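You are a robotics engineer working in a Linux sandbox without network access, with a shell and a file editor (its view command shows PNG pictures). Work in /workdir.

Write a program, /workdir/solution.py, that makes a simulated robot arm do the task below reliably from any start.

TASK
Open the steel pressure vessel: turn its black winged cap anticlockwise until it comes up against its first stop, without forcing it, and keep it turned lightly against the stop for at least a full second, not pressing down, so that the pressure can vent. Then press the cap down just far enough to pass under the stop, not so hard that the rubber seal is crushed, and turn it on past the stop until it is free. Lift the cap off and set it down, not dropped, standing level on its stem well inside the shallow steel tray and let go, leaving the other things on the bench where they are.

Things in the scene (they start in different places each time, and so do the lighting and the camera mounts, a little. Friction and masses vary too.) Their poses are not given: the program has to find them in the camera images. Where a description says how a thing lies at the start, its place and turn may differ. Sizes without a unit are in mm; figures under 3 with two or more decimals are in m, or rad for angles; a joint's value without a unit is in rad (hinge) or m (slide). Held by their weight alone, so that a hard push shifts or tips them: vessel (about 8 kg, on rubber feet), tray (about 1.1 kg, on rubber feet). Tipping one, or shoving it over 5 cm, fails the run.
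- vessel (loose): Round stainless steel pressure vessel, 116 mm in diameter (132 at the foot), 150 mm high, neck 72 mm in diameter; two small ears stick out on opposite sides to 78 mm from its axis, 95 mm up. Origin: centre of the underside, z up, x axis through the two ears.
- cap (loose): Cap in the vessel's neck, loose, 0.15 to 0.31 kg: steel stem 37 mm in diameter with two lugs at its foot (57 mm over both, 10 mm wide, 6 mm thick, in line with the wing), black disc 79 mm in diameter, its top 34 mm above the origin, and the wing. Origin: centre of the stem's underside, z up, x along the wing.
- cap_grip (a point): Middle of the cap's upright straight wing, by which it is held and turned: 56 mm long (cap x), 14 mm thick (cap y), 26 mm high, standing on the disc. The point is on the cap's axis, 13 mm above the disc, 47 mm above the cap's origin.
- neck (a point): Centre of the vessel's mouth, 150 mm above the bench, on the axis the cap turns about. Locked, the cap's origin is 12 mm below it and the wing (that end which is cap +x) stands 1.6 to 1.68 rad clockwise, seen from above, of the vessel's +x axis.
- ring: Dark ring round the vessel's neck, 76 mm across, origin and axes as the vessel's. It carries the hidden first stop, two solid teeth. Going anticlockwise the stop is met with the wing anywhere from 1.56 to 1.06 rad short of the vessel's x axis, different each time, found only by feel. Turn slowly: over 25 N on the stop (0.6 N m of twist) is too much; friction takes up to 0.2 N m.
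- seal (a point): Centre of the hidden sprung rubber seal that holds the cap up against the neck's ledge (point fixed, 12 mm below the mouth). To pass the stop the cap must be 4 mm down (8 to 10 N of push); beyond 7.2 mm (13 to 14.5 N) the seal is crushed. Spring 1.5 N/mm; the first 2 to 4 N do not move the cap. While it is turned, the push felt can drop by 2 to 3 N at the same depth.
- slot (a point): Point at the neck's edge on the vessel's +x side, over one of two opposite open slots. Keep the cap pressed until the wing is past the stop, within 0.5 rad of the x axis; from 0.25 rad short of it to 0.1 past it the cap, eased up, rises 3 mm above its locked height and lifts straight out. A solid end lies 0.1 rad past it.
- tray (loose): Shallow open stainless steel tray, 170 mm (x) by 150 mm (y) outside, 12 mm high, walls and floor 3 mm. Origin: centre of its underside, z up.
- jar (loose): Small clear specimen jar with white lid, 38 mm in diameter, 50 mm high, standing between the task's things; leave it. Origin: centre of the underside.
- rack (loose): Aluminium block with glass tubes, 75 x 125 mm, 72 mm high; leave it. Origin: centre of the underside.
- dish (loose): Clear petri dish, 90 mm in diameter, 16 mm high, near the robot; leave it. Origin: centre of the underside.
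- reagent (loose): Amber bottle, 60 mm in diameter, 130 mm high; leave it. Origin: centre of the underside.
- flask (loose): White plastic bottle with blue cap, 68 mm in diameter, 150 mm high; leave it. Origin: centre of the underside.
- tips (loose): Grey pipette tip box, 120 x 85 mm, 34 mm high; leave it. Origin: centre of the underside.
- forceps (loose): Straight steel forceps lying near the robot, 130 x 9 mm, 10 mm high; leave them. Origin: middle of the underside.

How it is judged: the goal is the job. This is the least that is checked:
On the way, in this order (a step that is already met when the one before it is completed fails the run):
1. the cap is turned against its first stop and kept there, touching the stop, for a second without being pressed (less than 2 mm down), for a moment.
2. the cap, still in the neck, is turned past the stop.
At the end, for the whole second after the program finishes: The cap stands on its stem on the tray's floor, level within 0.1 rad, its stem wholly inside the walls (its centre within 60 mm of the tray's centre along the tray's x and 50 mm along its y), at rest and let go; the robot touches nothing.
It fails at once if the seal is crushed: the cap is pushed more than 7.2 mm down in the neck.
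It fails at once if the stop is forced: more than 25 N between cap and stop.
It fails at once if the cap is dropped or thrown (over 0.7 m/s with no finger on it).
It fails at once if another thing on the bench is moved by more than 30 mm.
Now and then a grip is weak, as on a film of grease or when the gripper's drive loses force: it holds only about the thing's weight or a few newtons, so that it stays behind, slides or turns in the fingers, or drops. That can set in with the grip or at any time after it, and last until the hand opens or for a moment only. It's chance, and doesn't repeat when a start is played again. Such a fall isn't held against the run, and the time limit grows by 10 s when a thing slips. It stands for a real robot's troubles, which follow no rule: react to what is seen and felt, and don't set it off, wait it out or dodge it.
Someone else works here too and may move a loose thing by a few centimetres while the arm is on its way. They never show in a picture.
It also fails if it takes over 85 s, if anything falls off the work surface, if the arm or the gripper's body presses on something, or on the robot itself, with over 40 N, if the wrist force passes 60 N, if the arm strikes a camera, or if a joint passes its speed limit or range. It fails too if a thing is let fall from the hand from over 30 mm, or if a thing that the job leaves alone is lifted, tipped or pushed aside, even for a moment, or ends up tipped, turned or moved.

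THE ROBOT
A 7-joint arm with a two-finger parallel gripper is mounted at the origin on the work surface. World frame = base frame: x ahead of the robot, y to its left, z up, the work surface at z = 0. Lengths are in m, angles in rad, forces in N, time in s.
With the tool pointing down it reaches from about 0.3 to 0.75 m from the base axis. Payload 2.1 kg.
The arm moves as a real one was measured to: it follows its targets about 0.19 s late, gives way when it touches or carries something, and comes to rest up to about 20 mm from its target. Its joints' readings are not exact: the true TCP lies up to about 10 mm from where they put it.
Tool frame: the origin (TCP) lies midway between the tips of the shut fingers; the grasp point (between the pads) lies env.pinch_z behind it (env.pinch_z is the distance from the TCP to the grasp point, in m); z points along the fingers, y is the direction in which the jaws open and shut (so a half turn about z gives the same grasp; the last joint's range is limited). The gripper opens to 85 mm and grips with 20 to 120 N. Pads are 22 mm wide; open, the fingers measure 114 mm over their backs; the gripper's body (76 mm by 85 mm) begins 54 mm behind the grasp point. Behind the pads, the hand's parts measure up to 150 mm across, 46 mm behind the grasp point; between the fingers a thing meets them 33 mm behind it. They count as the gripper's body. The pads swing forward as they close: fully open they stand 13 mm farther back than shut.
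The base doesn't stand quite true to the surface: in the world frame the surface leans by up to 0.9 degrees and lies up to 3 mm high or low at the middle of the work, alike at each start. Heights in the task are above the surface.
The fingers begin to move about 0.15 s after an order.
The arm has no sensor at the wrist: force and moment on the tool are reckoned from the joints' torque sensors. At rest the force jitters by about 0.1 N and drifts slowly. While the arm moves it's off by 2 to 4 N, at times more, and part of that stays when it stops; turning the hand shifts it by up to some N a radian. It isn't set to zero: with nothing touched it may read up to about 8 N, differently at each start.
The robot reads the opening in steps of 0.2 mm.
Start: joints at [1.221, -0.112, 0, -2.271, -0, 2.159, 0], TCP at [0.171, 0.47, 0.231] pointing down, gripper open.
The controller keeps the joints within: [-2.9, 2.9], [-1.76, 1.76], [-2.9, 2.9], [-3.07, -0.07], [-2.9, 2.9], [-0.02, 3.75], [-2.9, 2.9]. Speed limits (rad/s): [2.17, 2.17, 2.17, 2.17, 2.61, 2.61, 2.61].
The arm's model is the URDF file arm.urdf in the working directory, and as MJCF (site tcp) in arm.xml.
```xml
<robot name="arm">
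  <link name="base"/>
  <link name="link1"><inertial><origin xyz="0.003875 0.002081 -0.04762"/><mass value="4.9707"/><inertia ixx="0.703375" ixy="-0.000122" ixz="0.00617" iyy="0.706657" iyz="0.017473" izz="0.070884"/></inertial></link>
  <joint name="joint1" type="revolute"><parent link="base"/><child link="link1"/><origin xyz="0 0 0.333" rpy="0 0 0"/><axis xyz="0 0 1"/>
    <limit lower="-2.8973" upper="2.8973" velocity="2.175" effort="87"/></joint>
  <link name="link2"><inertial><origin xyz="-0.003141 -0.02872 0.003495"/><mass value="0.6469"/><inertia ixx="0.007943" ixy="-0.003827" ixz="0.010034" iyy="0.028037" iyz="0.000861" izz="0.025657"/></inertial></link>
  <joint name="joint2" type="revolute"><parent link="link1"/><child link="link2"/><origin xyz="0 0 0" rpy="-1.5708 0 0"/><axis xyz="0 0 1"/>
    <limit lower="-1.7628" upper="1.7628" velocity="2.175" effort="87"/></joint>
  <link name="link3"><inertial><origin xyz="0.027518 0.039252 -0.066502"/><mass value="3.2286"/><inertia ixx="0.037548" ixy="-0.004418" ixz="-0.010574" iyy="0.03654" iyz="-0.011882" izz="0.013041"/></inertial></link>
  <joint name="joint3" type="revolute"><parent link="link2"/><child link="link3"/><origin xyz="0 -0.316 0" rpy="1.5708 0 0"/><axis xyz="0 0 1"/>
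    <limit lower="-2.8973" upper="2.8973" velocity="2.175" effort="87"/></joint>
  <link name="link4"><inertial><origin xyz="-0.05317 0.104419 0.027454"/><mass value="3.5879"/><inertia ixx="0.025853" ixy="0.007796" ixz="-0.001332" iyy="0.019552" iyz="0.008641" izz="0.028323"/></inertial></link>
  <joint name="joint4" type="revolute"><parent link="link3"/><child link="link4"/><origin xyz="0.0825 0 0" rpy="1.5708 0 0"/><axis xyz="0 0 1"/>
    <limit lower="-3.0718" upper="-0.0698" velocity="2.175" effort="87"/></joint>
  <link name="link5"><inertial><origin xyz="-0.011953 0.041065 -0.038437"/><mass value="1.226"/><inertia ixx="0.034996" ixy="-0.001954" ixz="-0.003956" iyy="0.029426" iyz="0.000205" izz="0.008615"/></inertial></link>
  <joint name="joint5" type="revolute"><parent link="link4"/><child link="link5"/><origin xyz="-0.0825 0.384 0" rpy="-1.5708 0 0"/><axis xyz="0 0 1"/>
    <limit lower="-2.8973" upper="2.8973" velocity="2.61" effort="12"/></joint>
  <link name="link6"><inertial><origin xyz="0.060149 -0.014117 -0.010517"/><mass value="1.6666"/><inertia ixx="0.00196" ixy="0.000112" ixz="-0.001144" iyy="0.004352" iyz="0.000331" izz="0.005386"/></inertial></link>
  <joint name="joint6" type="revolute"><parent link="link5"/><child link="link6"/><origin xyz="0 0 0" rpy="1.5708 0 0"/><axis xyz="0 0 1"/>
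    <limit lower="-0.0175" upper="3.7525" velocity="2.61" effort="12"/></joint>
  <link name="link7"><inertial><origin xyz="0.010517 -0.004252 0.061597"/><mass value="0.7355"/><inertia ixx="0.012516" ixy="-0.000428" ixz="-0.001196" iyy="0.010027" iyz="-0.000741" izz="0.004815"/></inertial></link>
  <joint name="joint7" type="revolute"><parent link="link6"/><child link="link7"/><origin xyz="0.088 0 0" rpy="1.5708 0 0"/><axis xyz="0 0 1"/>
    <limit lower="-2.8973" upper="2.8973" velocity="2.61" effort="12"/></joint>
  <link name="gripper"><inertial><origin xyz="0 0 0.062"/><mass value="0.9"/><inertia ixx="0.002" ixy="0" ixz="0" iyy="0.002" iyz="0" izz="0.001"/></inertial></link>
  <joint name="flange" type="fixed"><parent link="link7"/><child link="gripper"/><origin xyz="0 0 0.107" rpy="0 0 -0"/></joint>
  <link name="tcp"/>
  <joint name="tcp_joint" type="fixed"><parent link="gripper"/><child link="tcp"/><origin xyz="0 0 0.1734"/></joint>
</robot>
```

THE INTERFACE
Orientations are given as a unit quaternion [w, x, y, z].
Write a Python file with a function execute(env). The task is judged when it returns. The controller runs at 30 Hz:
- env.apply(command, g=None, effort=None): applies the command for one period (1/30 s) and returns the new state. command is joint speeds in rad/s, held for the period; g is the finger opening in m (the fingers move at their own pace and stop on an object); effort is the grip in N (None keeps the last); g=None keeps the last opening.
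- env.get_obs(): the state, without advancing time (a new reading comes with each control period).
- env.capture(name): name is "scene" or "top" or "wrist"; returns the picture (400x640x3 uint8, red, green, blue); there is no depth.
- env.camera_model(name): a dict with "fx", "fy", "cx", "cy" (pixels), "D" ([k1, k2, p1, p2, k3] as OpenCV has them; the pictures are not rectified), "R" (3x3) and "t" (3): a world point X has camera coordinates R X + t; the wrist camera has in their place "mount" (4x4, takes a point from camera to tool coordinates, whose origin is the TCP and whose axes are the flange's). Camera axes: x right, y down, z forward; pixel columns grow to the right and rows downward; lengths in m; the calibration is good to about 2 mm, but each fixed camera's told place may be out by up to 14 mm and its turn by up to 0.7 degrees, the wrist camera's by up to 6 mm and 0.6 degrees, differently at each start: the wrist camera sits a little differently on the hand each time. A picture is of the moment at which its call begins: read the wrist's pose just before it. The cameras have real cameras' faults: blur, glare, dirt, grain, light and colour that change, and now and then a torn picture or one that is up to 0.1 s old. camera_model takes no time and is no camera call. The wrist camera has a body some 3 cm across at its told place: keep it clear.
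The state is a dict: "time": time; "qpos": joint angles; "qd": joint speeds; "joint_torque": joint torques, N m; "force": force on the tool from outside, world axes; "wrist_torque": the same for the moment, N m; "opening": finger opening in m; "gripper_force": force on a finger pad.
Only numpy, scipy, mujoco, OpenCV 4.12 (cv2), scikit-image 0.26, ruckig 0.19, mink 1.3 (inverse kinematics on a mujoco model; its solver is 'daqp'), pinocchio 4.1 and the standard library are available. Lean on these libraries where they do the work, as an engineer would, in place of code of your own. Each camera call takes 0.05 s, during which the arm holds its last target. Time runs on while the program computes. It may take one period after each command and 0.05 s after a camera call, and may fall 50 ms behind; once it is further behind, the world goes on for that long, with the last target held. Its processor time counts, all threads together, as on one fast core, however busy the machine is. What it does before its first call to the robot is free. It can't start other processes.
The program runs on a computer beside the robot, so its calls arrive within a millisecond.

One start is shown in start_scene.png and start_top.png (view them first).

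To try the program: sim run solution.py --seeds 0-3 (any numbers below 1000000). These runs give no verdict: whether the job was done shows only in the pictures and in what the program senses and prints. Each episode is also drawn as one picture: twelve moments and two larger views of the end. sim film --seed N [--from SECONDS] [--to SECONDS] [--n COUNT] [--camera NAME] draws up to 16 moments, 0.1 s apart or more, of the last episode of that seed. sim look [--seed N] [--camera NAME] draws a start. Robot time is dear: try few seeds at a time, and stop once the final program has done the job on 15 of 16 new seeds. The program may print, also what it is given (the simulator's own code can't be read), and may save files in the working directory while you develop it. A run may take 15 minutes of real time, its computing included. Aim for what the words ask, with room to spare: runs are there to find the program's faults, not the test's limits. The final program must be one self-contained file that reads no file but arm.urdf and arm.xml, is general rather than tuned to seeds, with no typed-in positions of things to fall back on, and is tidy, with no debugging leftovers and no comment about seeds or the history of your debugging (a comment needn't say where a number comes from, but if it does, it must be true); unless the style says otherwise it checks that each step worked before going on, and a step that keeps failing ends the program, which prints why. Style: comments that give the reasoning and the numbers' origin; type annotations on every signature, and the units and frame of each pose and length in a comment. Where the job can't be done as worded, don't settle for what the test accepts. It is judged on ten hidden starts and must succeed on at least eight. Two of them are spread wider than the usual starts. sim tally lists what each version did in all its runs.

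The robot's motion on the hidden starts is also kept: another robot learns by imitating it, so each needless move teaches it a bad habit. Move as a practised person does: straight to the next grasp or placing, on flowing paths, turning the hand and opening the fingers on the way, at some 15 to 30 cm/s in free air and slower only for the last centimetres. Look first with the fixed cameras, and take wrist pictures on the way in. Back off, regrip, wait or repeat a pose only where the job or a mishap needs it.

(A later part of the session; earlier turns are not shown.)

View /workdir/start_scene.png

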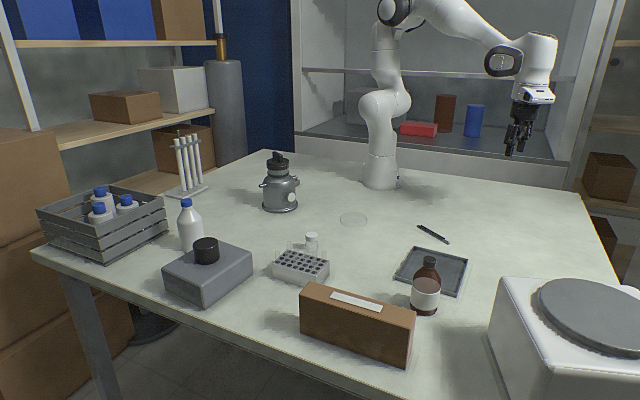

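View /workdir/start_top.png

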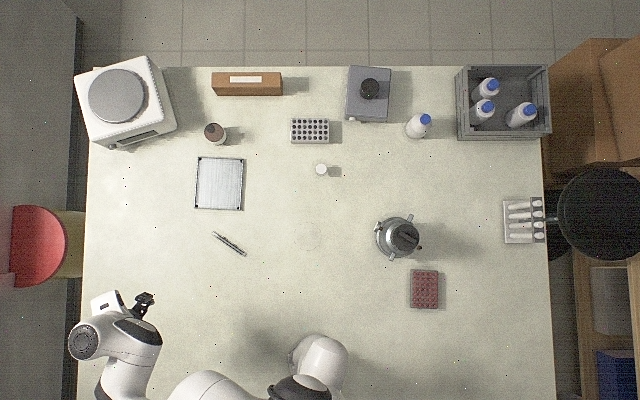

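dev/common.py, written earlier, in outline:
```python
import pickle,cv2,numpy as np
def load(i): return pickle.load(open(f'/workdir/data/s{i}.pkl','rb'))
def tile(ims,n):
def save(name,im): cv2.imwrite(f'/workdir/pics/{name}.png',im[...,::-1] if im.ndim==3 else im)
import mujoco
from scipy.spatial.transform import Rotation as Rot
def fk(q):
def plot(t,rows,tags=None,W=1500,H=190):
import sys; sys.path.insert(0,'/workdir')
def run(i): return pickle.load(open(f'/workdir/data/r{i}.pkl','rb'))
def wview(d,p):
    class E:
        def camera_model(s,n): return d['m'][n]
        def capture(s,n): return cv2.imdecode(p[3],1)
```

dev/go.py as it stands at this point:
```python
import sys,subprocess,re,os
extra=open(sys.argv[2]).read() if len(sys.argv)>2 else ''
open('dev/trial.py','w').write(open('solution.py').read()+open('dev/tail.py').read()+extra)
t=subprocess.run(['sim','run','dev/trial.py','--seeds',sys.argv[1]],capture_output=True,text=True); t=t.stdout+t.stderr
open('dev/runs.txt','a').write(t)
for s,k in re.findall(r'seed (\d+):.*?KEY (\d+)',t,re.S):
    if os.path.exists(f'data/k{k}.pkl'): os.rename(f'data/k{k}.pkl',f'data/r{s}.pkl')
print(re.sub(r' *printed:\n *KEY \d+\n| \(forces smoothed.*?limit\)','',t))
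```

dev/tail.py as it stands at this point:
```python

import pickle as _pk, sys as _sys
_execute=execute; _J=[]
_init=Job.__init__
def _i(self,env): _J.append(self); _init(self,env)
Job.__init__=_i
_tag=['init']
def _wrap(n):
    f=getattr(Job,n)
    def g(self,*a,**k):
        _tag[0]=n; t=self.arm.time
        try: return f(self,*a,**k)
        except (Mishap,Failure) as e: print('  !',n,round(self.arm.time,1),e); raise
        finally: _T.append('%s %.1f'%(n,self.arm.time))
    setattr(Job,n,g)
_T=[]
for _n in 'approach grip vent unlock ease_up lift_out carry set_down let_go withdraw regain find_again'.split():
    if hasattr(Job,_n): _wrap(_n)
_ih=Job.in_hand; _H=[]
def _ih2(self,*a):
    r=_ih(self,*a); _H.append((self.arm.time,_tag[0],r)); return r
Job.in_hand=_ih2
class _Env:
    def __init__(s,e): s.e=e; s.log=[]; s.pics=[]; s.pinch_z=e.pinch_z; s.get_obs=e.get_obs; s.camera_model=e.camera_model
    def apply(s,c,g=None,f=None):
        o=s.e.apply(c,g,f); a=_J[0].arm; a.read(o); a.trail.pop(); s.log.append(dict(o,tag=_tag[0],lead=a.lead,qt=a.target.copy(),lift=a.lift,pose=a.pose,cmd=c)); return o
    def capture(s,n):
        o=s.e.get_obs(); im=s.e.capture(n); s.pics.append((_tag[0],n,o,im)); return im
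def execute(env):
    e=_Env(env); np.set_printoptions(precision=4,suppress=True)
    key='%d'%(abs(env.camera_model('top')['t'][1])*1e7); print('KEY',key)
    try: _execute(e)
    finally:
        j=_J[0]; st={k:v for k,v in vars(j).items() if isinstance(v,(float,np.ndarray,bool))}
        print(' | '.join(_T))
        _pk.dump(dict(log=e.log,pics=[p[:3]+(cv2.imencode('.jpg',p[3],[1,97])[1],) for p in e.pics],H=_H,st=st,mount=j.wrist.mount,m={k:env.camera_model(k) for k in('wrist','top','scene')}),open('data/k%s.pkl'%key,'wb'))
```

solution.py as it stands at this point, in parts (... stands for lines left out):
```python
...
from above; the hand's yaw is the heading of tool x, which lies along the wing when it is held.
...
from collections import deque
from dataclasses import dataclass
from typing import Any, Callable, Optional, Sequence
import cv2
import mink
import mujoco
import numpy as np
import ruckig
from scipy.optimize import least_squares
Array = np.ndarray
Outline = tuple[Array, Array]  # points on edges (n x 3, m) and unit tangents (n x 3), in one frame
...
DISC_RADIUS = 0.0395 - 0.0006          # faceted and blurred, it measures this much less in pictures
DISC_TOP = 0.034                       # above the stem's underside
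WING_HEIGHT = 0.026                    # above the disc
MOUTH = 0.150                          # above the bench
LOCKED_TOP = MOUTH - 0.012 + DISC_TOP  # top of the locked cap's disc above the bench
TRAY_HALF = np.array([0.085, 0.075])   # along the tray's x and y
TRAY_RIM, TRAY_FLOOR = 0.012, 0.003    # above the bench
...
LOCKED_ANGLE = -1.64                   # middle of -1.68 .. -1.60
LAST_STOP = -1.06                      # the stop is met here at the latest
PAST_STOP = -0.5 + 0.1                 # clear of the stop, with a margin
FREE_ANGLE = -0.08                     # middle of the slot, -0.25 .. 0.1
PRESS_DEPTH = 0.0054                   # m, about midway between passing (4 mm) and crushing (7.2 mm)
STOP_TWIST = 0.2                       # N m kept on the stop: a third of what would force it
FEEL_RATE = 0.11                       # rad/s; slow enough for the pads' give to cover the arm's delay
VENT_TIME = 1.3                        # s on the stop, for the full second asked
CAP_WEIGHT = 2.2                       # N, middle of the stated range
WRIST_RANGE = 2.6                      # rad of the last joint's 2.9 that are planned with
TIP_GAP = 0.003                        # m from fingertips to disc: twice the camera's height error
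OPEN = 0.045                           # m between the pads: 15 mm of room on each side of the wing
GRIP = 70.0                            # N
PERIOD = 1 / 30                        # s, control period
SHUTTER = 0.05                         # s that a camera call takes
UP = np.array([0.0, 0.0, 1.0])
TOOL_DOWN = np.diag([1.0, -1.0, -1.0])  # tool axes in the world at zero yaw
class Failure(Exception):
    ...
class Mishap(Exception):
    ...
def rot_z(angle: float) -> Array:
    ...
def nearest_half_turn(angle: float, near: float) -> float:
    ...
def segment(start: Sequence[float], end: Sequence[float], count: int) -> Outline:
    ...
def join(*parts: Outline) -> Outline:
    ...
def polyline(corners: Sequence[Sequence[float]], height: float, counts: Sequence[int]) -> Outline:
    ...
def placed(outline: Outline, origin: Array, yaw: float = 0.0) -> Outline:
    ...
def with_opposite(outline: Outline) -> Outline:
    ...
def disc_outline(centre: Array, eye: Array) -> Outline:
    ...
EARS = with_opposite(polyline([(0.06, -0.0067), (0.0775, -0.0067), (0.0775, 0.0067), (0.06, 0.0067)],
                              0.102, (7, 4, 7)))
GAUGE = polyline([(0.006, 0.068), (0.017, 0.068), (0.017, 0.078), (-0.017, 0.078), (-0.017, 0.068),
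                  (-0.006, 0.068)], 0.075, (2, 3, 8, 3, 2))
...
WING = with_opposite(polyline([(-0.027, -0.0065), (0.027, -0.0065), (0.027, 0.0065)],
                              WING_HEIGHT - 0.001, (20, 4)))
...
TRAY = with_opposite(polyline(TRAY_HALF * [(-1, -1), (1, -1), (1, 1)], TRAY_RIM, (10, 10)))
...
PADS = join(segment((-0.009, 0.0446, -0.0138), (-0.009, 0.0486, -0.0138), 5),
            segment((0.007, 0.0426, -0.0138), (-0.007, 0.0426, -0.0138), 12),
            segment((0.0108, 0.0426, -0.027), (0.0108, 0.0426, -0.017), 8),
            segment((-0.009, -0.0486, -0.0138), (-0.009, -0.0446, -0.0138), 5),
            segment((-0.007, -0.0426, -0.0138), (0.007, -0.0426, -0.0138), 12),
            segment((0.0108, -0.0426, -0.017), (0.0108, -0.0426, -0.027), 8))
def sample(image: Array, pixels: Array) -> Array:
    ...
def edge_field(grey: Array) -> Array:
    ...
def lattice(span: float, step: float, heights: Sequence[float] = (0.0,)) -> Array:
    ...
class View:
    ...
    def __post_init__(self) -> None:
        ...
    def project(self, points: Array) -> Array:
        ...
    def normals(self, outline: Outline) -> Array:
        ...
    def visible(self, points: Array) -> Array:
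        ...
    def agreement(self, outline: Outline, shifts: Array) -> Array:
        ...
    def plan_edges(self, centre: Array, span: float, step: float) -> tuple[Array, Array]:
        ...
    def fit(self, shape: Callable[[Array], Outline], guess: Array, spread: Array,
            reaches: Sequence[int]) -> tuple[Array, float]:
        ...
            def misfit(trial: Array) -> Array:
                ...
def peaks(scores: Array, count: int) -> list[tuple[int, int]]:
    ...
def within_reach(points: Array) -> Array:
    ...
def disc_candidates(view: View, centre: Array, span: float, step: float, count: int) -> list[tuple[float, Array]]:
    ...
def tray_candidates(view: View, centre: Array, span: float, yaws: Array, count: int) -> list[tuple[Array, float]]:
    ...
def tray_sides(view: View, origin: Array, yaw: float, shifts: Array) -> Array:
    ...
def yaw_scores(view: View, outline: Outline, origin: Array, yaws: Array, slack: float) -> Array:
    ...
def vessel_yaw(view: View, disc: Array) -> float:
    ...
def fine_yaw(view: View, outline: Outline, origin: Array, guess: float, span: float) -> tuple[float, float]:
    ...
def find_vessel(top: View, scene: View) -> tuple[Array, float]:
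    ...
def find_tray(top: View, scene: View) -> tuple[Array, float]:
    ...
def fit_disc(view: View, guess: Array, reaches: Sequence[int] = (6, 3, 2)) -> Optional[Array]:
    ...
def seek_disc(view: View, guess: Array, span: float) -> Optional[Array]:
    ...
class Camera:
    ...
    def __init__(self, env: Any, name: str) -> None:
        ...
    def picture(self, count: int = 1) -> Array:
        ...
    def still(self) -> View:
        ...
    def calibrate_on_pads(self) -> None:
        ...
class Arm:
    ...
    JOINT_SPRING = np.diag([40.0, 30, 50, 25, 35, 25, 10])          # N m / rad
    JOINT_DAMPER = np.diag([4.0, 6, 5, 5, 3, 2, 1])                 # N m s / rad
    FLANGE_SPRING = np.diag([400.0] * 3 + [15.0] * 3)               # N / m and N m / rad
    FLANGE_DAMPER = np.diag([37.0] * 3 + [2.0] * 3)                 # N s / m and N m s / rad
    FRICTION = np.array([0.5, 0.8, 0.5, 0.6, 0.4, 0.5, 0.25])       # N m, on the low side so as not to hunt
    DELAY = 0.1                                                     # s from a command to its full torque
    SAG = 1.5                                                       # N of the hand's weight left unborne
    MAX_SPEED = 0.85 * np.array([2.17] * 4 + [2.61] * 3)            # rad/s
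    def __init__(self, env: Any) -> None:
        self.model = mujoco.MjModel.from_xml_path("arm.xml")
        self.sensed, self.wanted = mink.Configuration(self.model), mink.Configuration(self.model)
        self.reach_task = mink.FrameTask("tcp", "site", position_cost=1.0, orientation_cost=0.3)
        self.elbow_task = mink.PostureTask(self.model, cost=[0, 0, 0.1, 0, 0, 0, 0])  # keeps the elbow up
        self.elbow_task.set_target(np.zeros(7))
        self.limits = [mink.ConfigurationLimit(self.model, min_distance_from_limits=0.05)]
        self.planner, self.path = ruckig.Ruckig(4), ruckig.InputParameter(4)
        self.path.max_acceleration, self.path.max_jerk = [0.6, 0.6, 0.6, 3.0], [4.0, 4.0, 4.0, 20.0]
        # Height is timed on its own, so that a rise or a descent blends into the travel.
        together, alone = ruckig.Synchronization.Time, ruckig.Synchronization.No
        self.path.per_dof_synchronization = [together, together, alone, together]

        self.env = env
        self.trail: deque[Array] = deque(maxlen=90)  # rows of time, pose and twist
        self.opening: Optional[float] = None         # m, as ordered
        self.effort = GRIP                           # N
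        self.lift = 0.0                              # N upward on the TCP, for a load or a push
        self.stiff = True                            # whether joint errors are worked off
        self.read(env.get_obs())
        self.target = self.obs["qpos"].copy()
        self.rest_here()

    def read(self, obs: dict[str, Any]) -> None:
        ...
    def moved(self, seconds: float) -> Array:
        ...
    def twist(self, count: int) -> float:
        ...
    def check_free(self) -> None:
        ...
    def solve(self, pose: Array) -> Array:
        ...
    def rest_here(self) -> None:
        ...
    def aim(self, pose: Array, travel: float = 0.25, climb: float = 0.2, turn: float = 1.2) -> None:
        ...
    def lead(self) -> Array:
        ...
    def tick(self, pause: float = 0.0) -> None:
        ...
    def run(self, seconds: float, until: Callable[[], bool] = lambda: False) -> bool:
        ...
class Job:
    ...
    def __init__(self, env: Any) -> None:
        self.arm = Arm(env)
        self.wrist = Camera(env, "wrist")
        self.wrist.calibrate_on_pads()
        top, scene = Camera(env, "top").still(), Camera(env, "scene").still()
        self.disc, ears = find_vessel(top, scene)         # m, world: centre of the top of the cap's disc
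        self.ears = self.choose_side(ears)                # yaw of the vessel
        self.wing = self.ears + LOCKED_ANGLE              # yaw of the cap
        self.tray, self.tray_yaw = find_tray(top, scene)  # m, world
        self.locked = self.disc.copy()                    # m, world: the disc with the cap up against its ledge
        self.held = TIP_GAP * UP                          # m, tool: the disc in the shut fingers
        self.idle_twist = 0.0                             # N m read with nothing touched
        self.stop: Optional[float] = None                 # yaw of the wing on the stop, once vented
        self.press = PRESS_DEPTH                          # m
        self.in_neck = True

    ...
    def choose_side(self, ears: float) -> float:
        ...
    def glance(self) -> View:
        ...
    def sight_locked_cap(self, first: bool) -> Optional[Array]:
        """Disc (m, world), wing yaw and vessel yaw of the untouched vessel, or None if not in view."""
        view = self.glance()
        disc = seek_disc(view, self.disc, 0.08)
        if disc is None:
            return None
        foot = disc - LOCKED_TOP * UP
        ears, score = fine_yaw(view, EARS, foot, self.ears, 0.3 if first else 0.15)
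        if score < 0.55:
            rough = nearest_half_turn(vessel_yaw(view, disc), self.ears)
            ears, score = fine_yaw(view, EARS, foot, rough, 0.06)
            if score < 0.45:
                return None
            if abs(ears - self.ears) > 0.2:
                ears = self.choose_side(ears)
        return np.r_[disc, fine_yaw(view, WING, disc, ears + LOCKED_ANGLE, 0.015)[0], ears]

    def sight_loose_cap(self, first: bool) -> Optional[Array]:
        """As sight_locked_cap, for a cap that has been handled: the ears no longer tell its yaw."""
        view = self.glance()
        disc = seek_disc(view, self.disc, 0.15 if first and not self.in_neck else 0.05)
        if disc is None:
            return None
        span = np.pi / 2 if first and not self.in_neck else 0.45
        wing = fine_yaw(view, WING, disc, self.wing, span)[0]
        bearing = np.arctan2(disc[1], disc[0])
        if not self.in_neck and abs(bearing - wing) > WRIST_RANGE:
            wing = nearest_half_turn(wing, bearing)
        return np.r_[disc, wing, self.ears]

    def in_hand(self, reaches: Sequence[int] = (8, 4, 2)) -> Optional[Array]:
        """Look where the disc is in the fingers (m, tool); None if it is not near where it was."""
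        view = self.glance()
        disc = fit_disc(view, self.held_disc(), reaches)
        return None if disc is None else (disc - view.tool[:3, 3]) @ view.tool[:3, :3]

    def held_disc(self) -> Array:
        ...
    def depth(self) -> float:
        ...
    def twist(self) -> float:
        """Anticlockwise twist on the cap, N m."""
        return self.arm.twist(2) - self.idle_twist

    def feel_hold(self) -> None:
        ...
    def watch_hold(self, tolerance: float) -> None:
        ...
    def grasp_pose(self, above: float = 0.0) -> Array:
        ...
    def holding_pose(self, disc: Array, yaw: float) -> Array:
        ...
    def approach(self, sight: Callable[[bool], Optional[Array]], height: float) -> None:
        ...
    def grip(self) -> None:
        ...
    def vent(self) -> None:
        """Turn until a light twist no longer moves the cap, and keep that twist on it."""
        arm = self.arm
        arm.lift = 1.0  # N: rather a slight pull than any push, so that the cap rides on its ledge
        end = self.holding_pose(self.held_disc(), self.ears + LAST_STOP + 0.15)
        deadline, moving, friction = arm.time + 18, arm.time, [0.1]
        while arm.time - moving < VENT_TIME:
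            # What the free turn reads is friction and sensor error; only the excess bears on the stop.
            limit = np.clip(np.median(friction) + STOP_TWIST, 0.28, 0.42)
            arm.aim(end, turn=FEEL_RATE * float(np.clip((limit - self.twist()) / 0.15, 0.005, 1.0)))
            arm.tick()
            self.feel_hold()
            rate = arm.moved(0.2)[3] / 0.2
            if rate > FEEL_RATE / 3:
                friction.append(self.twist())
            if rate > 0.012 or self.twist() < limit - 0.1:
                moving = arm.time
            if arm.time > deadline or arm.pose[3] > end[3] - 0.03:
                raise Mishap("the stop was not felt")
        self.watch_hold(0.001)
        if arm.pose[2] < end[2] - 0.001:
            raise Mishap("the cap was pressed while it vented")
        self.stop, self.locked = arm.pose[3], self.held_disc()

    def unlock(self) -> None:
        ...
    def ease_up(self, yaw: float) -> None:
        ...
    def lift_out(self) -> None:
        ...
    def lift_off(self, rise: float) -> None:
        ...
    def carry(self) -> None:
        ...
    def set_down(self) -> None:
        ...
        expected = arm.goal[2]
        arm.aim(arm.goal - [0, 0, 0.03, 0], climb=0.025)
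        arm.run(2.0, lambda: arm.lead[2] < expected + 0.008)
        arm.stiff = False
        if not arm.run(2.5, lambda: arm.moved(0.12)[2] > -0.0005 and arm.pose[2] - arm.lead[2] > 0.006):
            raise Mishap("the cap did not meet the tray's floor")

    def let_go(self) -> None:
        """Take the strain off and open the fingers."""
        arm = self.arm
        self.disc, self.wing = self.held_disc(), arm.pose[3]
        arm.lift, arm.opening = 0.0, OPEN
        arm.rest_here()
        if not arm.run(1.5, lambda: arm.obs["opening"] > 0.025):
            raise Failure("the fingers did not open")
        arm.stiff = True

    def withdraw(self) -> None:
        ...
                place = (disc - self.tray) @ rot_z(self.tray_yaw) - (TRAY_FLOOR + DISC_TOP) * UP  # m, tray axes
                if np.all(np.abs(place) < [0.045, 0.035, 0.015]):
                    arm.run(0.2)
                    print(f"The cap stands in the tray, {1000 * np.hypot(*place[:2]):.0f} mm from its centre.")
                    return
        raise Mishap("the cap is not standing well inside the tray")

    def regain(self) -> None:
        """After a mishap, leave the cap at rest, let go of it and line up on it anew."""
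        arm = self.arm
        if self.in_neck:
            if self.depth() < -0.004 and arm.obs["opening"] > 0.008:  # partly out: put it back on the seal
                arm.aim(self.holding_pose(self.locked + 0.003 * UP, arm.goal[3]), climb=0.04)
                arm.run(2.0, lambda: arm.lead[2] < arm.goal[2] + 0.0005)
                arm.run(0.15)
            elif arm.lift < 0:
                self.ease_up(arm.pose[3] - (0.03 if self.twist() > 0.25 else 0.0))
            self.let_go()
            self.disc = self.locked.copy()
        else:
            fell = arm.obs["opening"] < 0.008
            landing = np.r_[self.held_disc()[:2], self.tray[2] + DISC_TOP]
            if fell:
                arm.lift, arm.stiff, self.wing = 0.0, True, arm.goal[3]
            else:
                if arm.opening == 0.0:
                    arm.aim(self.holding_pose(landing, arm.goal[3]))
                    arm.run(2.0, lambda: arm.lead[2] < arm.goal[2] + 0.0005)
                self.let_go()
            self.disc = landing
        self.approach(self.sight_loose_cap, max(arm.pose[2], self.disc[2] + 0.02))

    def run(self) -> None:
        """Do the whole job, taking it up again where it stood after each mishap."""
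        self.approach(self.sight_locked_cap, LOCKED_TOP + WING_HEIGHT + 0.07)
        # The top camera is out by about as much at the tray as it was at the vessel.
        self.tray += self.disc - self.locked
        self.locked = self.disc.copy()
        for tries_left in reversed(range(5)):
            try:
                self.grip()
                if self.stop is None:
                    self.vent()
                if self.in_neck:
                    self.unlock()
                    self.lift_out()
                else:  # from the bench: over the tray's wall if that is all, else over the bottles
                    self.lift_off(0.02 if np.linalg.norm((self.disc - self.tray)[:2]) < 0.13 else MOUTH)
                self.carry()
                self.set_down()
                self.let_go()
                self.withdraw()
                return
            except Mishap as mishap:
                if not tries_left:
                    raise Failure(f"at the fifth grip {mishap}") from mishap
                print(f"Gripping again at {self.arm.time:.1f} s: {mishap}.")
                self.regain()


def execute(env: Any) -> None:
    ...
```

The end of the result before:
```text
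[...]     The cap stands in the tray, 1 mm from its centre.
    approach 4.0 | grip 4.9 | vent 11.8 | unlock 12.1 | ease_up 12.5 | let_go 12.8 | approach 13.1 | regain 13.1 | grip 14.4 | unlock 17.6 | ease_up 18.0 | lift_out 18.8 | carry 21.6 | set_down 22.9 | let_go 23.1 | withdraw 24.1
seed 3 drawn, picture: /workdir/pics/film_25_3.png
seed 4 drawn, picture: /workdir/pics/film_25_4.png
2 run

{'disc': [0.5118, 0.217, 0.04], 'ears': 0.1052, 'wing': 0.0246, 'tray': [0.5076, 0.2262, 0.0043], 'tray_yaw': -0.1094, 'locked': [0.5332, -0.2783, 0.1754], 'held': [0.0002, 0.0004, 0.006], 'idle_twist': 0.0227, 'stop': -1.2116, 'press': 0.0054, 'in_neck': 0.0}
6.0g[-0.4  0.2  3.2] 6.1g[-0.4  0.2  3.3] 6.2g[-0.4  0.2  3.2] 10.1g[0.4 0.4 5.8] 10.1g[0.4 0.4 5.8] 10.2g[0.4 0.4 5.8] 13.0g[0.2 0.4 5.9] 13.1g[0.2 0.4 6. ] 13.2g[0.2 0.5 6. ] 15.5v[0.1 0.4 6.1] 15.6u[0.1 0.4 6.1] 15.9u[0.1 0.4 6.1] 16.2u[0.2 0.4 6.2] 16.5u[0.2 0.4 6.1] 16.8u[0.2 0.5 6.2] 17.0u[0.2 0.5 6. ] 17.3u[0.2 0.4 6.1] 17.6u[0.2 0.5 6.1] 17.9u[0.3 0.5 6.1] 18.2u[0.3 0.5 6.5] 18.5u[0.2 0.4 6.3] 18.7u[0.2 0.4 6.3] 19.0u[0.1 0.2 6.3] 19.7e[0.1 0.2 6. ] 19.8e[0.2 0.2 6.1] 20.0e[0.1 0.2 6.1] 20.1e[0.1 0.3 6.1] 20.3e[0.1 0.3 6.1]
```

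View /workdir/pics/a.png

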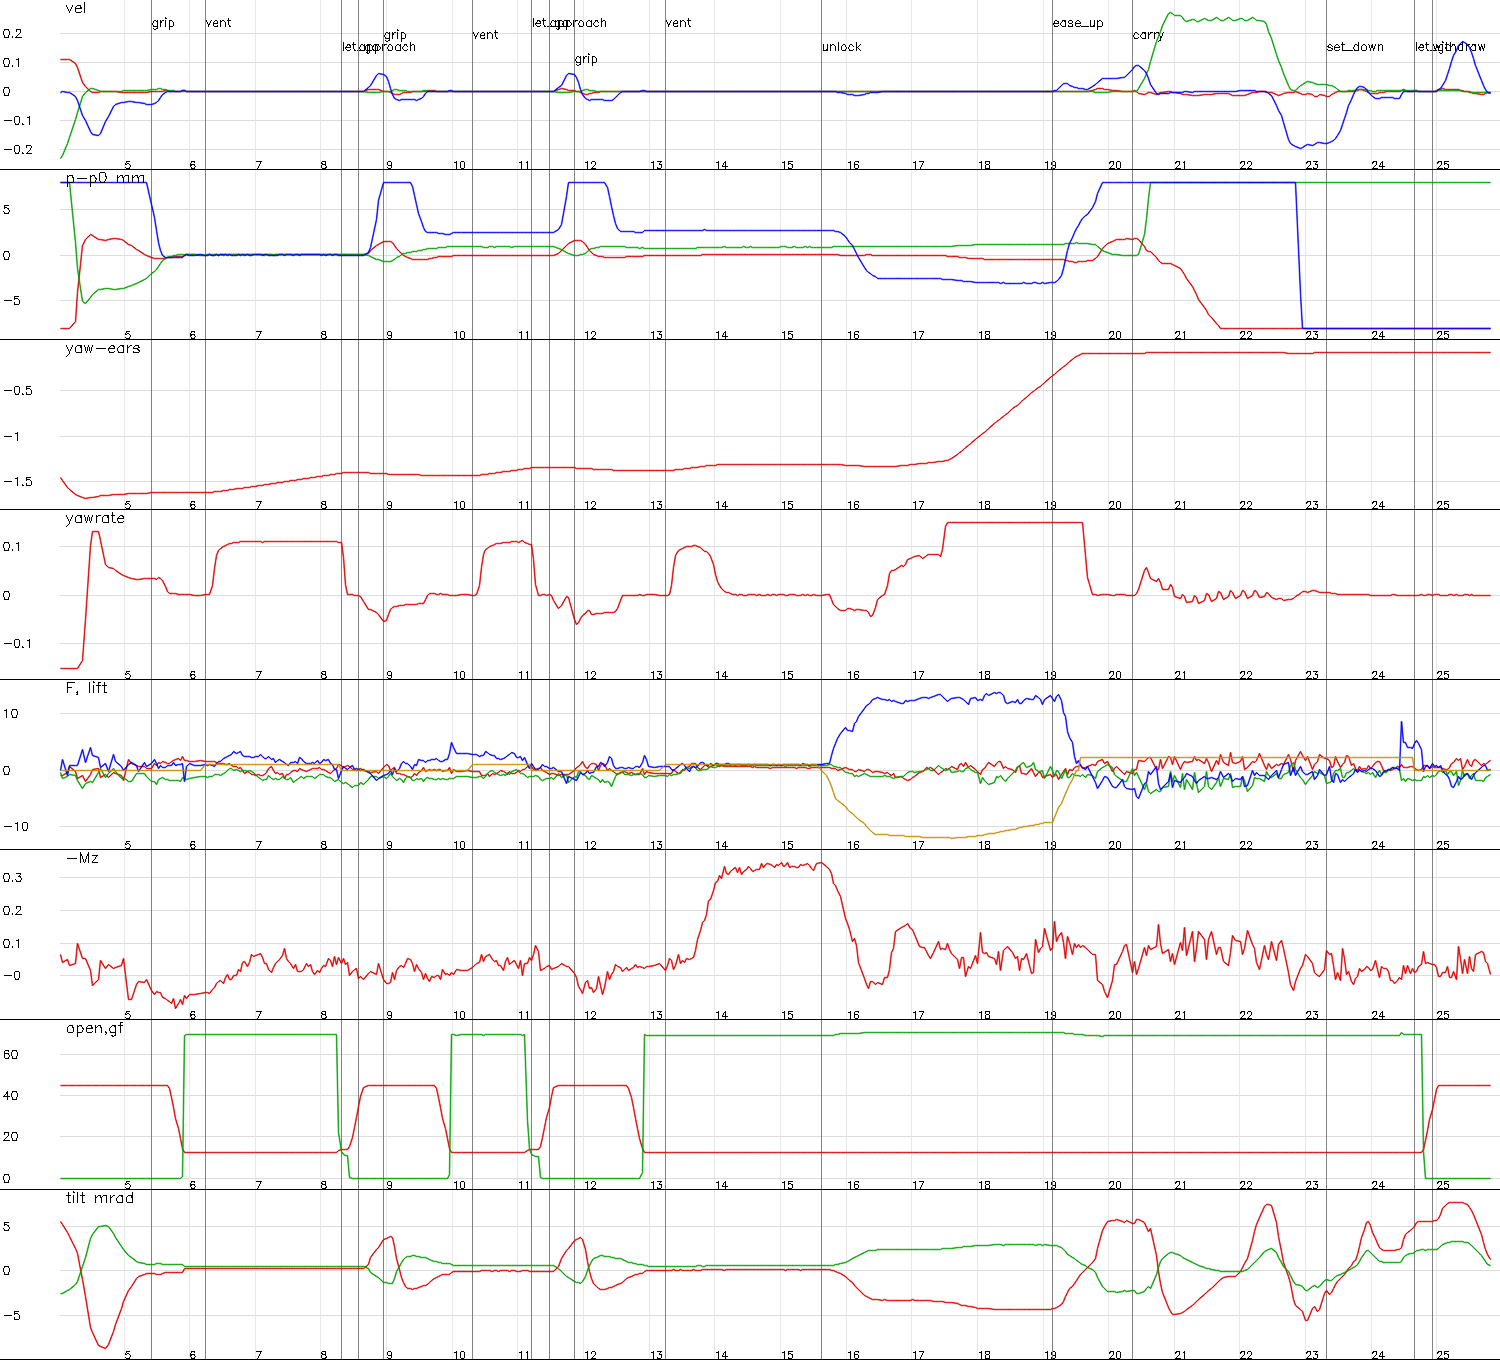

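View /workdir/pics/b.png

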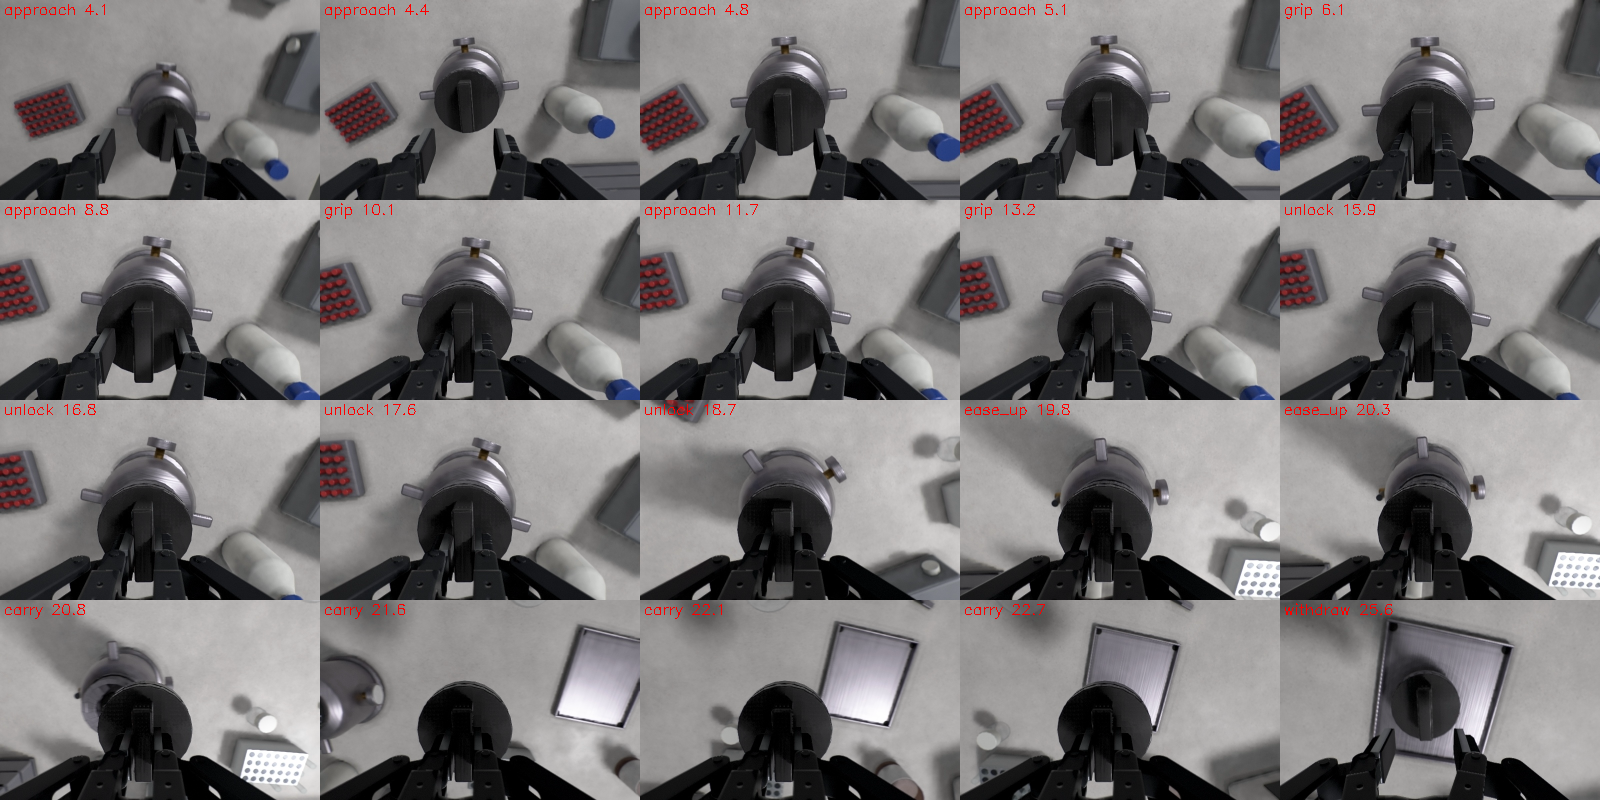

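```bash
cd /workdir; cat > dev/ed.py <<'E'
s=open('/workdir/solution.py').read()
def R(a,b):
    global s
    assert s.count(a)==1,(s.count(a),a)
    s=s.replace(a,b); open('/workdir/solution.py','w').write(s)
def B(a,b,new):
    global s
    i=s.index(a); j=s.index(b,i); s=s[:i]+new+s[j:]; open('/workdir/solution.py','w').write(s)
E
python3 - <<'E'
import sys; sys.path.insert(0,'dev')
from ed import R,B
R("[0.6, 0.6, 0.6, 3.0], [4.0, 4.0, 4.0, 20.0]","[0.5, 0.5, 0.45, 3.0], [4.0, 4.0, 15.0, 20.0]")
R("fine_yaw(view, WING, disc, ears + LOCKED_ANGLE, 0.015)[0], ears]","ears + LOCKED_ANGLE, ears]")
R("STOP_TWIST, 0.28, 0.42","STOP_TWIST, 0.26, 0.42")
B("    def sight_loose_cap","    def in_hand",'''    def sight_loose_cap(self, first: bool) -> Optional[Array]:
        """As sight_locked_cap, for the cap standing on the bench at any yaw."""
        view = self.glance()
        disc = seek_disc(view, self.disc, 0.15 if first else 0.05)
        if disc is None:
            return None
        wing = fine_yaw(view, WING, disc, self.wing, np.pi / 2)[0]
        bearing = np.arctan2(disc[1], disc[0])
        return np.r_[disc, wing if abs(bearing - wing) < WRIST_RANGE else nearest_half_turn(wing, bearing), self.ears]

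''')
B("    def regain","    def run(self) -> None:",'''    def regain_in_neck(self) -> None:
        """After a mishap, leave the cap at rest in the neck, let go of it and line up on it anew."""
        arm = self.arm
        in_slots = arm.pose[3] - self.ears > -0.25
        if arm.lift < 0:
            self.ease_up(arm.pose[3] - (0.03 if self.twist() > 0.25 else 0.0))
        elif in_slots and arm.obs["opening"] > 0.008:  # perhaps partly out: back onto the seal
            self.lower_onto(self.locked + SLOT_RISE * UP)
        seen = self.in_hand((20, 8, 2))
        if seen is not None:
            self.held = seen
        self.let_go(0.028)
        if in_slots:
            self.disc = self.locked + SLOT_RISE * UP
        wing, score = fine_yaw(self.glance(), WING, self.disc, self.wing, 0.3)
        if score > 0.5 and abs(wing - self.wing) > 0.06:  # it has turned in the fingers
            self.wing = wing

    def regain_outside(self) -> None:
        """After a mishap, find the cap where it has come to stand and line up on it anew."""
        arm = self.arm
        if arm.opening == 0.0:
            below = np.r_[self.held_disc()[:2], self.tray[2] + DISC_TOP]
            if arm.obs["opening"] > 0.008:
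                self.lower_onto(below)
                self.let_go(OPEN)
            self.disc, self.wing, arm.lift, arm.stiff = below, arm.goal[3], 0.0, True
        self.approach(self.sight_loose_cap, max(arm.pose[2], self.disc[2] + 0.06))

    def lower_onto(self, disc: Array) -> None:
        """Lower the held cap until its disc is at the given place (m, world)."""
        arm = self.arm
        arm.aim(self.holding_pose(disc, arm.goal[3]), climb=0.04)
        arm.run(5.0, lambda: abs(arm.lead[2] - arm.goal[2]) < 0.0002)
        arm.run(0.1)

''')
R('''    def let_go(self) -> None:
        """Take the strain off and open the fingers."""''','''    def let_go(self, opening: float) -> None:
        """Take the strain off and open the fingers to the given width (m)."""''')
R("arm.lift, arm.opening = 0.0, OPEN","arm.lift, arm.opening = 0.0, opening")
R("                self.let_go()\n                self.withdraw()","                self.let_go(OPEN)\n                self.withdraw()")
R("                self.regain()\n","                if self.in_neck:\n                    self.regain_in_neck()\n                else:\n                    self.regain_outside()\n")
R("reversed(range(5))","reversed(range(10))")
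R("at the fifth grip","even at the tenth grip")
E
sed -i 's/withdraw regain find_again/withdraw regain_in_neck regain_outside lift_off/; s/ ease_up lift_out/ ease_up/' dev/tail.py
cat > dev/st.py <<'E'
import sys
from common import *
import solution as S
o=[]
for i in sys.argv[1:]:
    d=run(i); st=d['st']; L=d['log']; T=lambda *n:[l for l in L if l['tag'] in n]
    u=T('unlock'); v=T('vent')
    if u:
        z0=v[-1]['pose'][2]; a=np.array([l['pose'][3] for l in u]); dep=(z0-np.array([l['pose'][2] for l in u]))*1e3; m=a>st['stop']+.005
        tw=-np.array([l['wrist_torque'][2] for l in v]); tu=-np.array([l['wrist_torque'][2] for l in u])-st['idle_twist']; H=np.array([h[2] for h in d['H'] if h[2] is not None])*1e3
        g=[l['gripper_force'] for l in T('grip') if l['opening']>.017]; sd=T('set_down')
        print(f"{i}: stop {st['stop']-st['ears']:.2f} idle {st['idle_twist']:.2f} free {np.percentile(tw[8:],15):.2f} hold {tw[-25:].mean():.2f} pk {tw.max():.2f} | turn tw {tu[m].max() if m.any() else 0:.2f} depth {dep[m].min() if m.any() else 0:.2f}-{dep.max():.2f} | held {H[0].round(1)} dz {np.ptp(H[:,2]):.1f} none {len(d['H'])-len(H)} brush {max(g):.1f} | touch {(st['disc'][2]-st['tray'][2]-.037)*1e3:.1f} F {max([l['force'][2] for l in sd]+[0]):.0f}")
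    o.append(cv2.resize(cv2.imdecode(d['pics'][-1][3],1),None,fx=.6,fy=.6,interpolation=cv2.INTER_AREA)); cv2.putText(o[-1],i,(3,16),0,.6,(255,0,0))
save('c',tile(o,4))
E
python3 dev/go.py 0,1,9,11; python3 dev/st.py 0 1 9 11
```

View /workdir/pics/c.png

```text
seed 0: ran (22.9 s, 0.48 s of it while the program computed)
  peaks: {'wrist_N': 11.32, 'joint_speed': 0.41}
    The cap stands in the tray, 5 mm from its centre.
    approach 4.3 | grip 5.1 | vent 12.0 | unlock 15.3 | ease_up 15.7 | lift_off 16.3 | carry 19.5 | set_down 20.4 | let_go 20.7 | withdraw 21.6
seed 1: ran (24.14 s, 0.51 s of it while the program computed)
  peaks: {'wrist_N': 12.09, 'joint_speed': 0.37}
    The cap stands in the tray, 3 mm from its centre.
    approach 5.7 | grip 6.5 | vent 13.1 | unlock 16.3 | ease_up 16.7 | lift_off 17.3 | carry 20.7 | set_down 21.7 | let_go 21.9 | withdraw 22.8
seed 9: ran (21.15 s, 0.48 s of it while the program computed)
  peaks: {'wrist_N': 11.07, 'joint_speed': 0.34}; upsets: ['tray was moved 22 mm at 17.5 s']
    The cap stands in the tray, 7 mm from its centre.
    approach 4.8 | grip 5.6 | vent 10.8 | unlock 14.1 | ease_up 14.5 | lift_off 15.1 | carry 18.1 | set_down 18.7 | let_go 18.9 | withdraw 19.9
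seed 11: stopped at 10.02 s: the program stopped with an error, or used up its computing time (10.02 s, 0.51 s of it while the program computed)
  peaks: {'wrist_N': 10.09, 'joint_speed': 0.28}
  printed:
    Traceback (most recent call last):
      File "/workdir/dev/trial.py", line 970, in execute
        try: _execute(e)
             ~~~~~~~~^^^
      File "/workdir/dev/trial.py", line 936, in execute
        Job(env).run()
        ~~~~~~~~~~~~^^
      File "/workdir/dev/trial.py", line 913, in run
        self.unlock()
        ~~~~~~~~~~~^^
      File "/workdir/dev/trial.py", line 950, in g
        try: return f(self,*a,**k)
                    ~^^^^^^^^^^^^^
      File "/workdir/dev/trial.py", line 750, in unlock
        arm.tick()
        ~~~~~~~~^^
      File "/workdir/dev/trial.py", line 516, in tick
        self.planner.calculate(self.path, trajectory)
        ~~~~~~~~~~~~~~~~~~~~~~^^^^^^^^^^^^^^^^^^^^^^^
    ruckig.RuckigError: 
    [ruckig] error in step 2 in dof: 3 for t sync: 0.000000 input: 
    inp.current_position = [0.4869741599760526, 0.287839675995235, 0.1733162939754365, 1.349825243689558]
    inp.current_velocity = [0, -1.355252715606881e-20, 0, 2.754507316995857e-12]
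    inp.current_acceleration = [6.938893903907228e-18, 0, 0, -2.315221406652907e-11]
    inp.target_position = [0.4869741599760526, 0.287839675995235, 0.1733162939754365, 1.349825243689541]
    inp.target_velocity = [0, 0, 0, 0]
    inp.target_acceleration = [0, 0, 0, 0]
    inp.max_velocity = [0.25, 0.25, 0.007, 0.15]
    inp.max_acceleration = [0.5, 0.5, 0.45, 3]
    inp.max_jerk = [4, 4, 15, 20]
    inp.max_position = [inf, inf, inf, inf]
    inp.min_position = [-inf, -inf, -inf, -inf]
    
    KEY 5476983
    approach 3.7 | grip 4.5 | vent 9.2 | unlock 10.0
seed 0 drawn, picture: /workdir/pics/film_29_0.png
seed 1 drawn, picture: /workdir/pics/film_29_1.png
seed 9 drawn, picture: /workdir/pics/film_29_9.png
seed 11 drawn, picture: /workdir/pics/film_29_11.png
4 run

0: stop -1.08 idle 0.12 free 0.10 hold 0.46 pk 0.48 | turn tw 0.07 depth 5.45-5.60 | held [0.6 0.2 1.9] dz 0.8 none 0 brush 0.6 | touch 1.7 F 2
1: stop -1.11 idle 0.53 free 0.39 hold 0.80 pk 0.81 | turn tw 0.02 depth 5.39-5.82 | held [-0.8  0.4  3.1] dz 0.2 none 0 brush 0.0 | touch -1.8 F 9
9: stop -1.28 idle -0.42 free -0.41 hold -0.11 pk -0.10 | turn tw 0.21 depth 5.46-5.70 | held [-0.5  0.1  3.2] dz 0.6 none 0 brush 0.0 | touch -0.9 F 2
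11: stop -1.34 idle -0.11 free -0.08 hold 0.17 pk 0.19 | turn tw 0.00 depth 0.00-4.84 | held [0.7 0.  4.3] dz 0.4 none 0 brush 0.0 | touch 135.0 F 0
```

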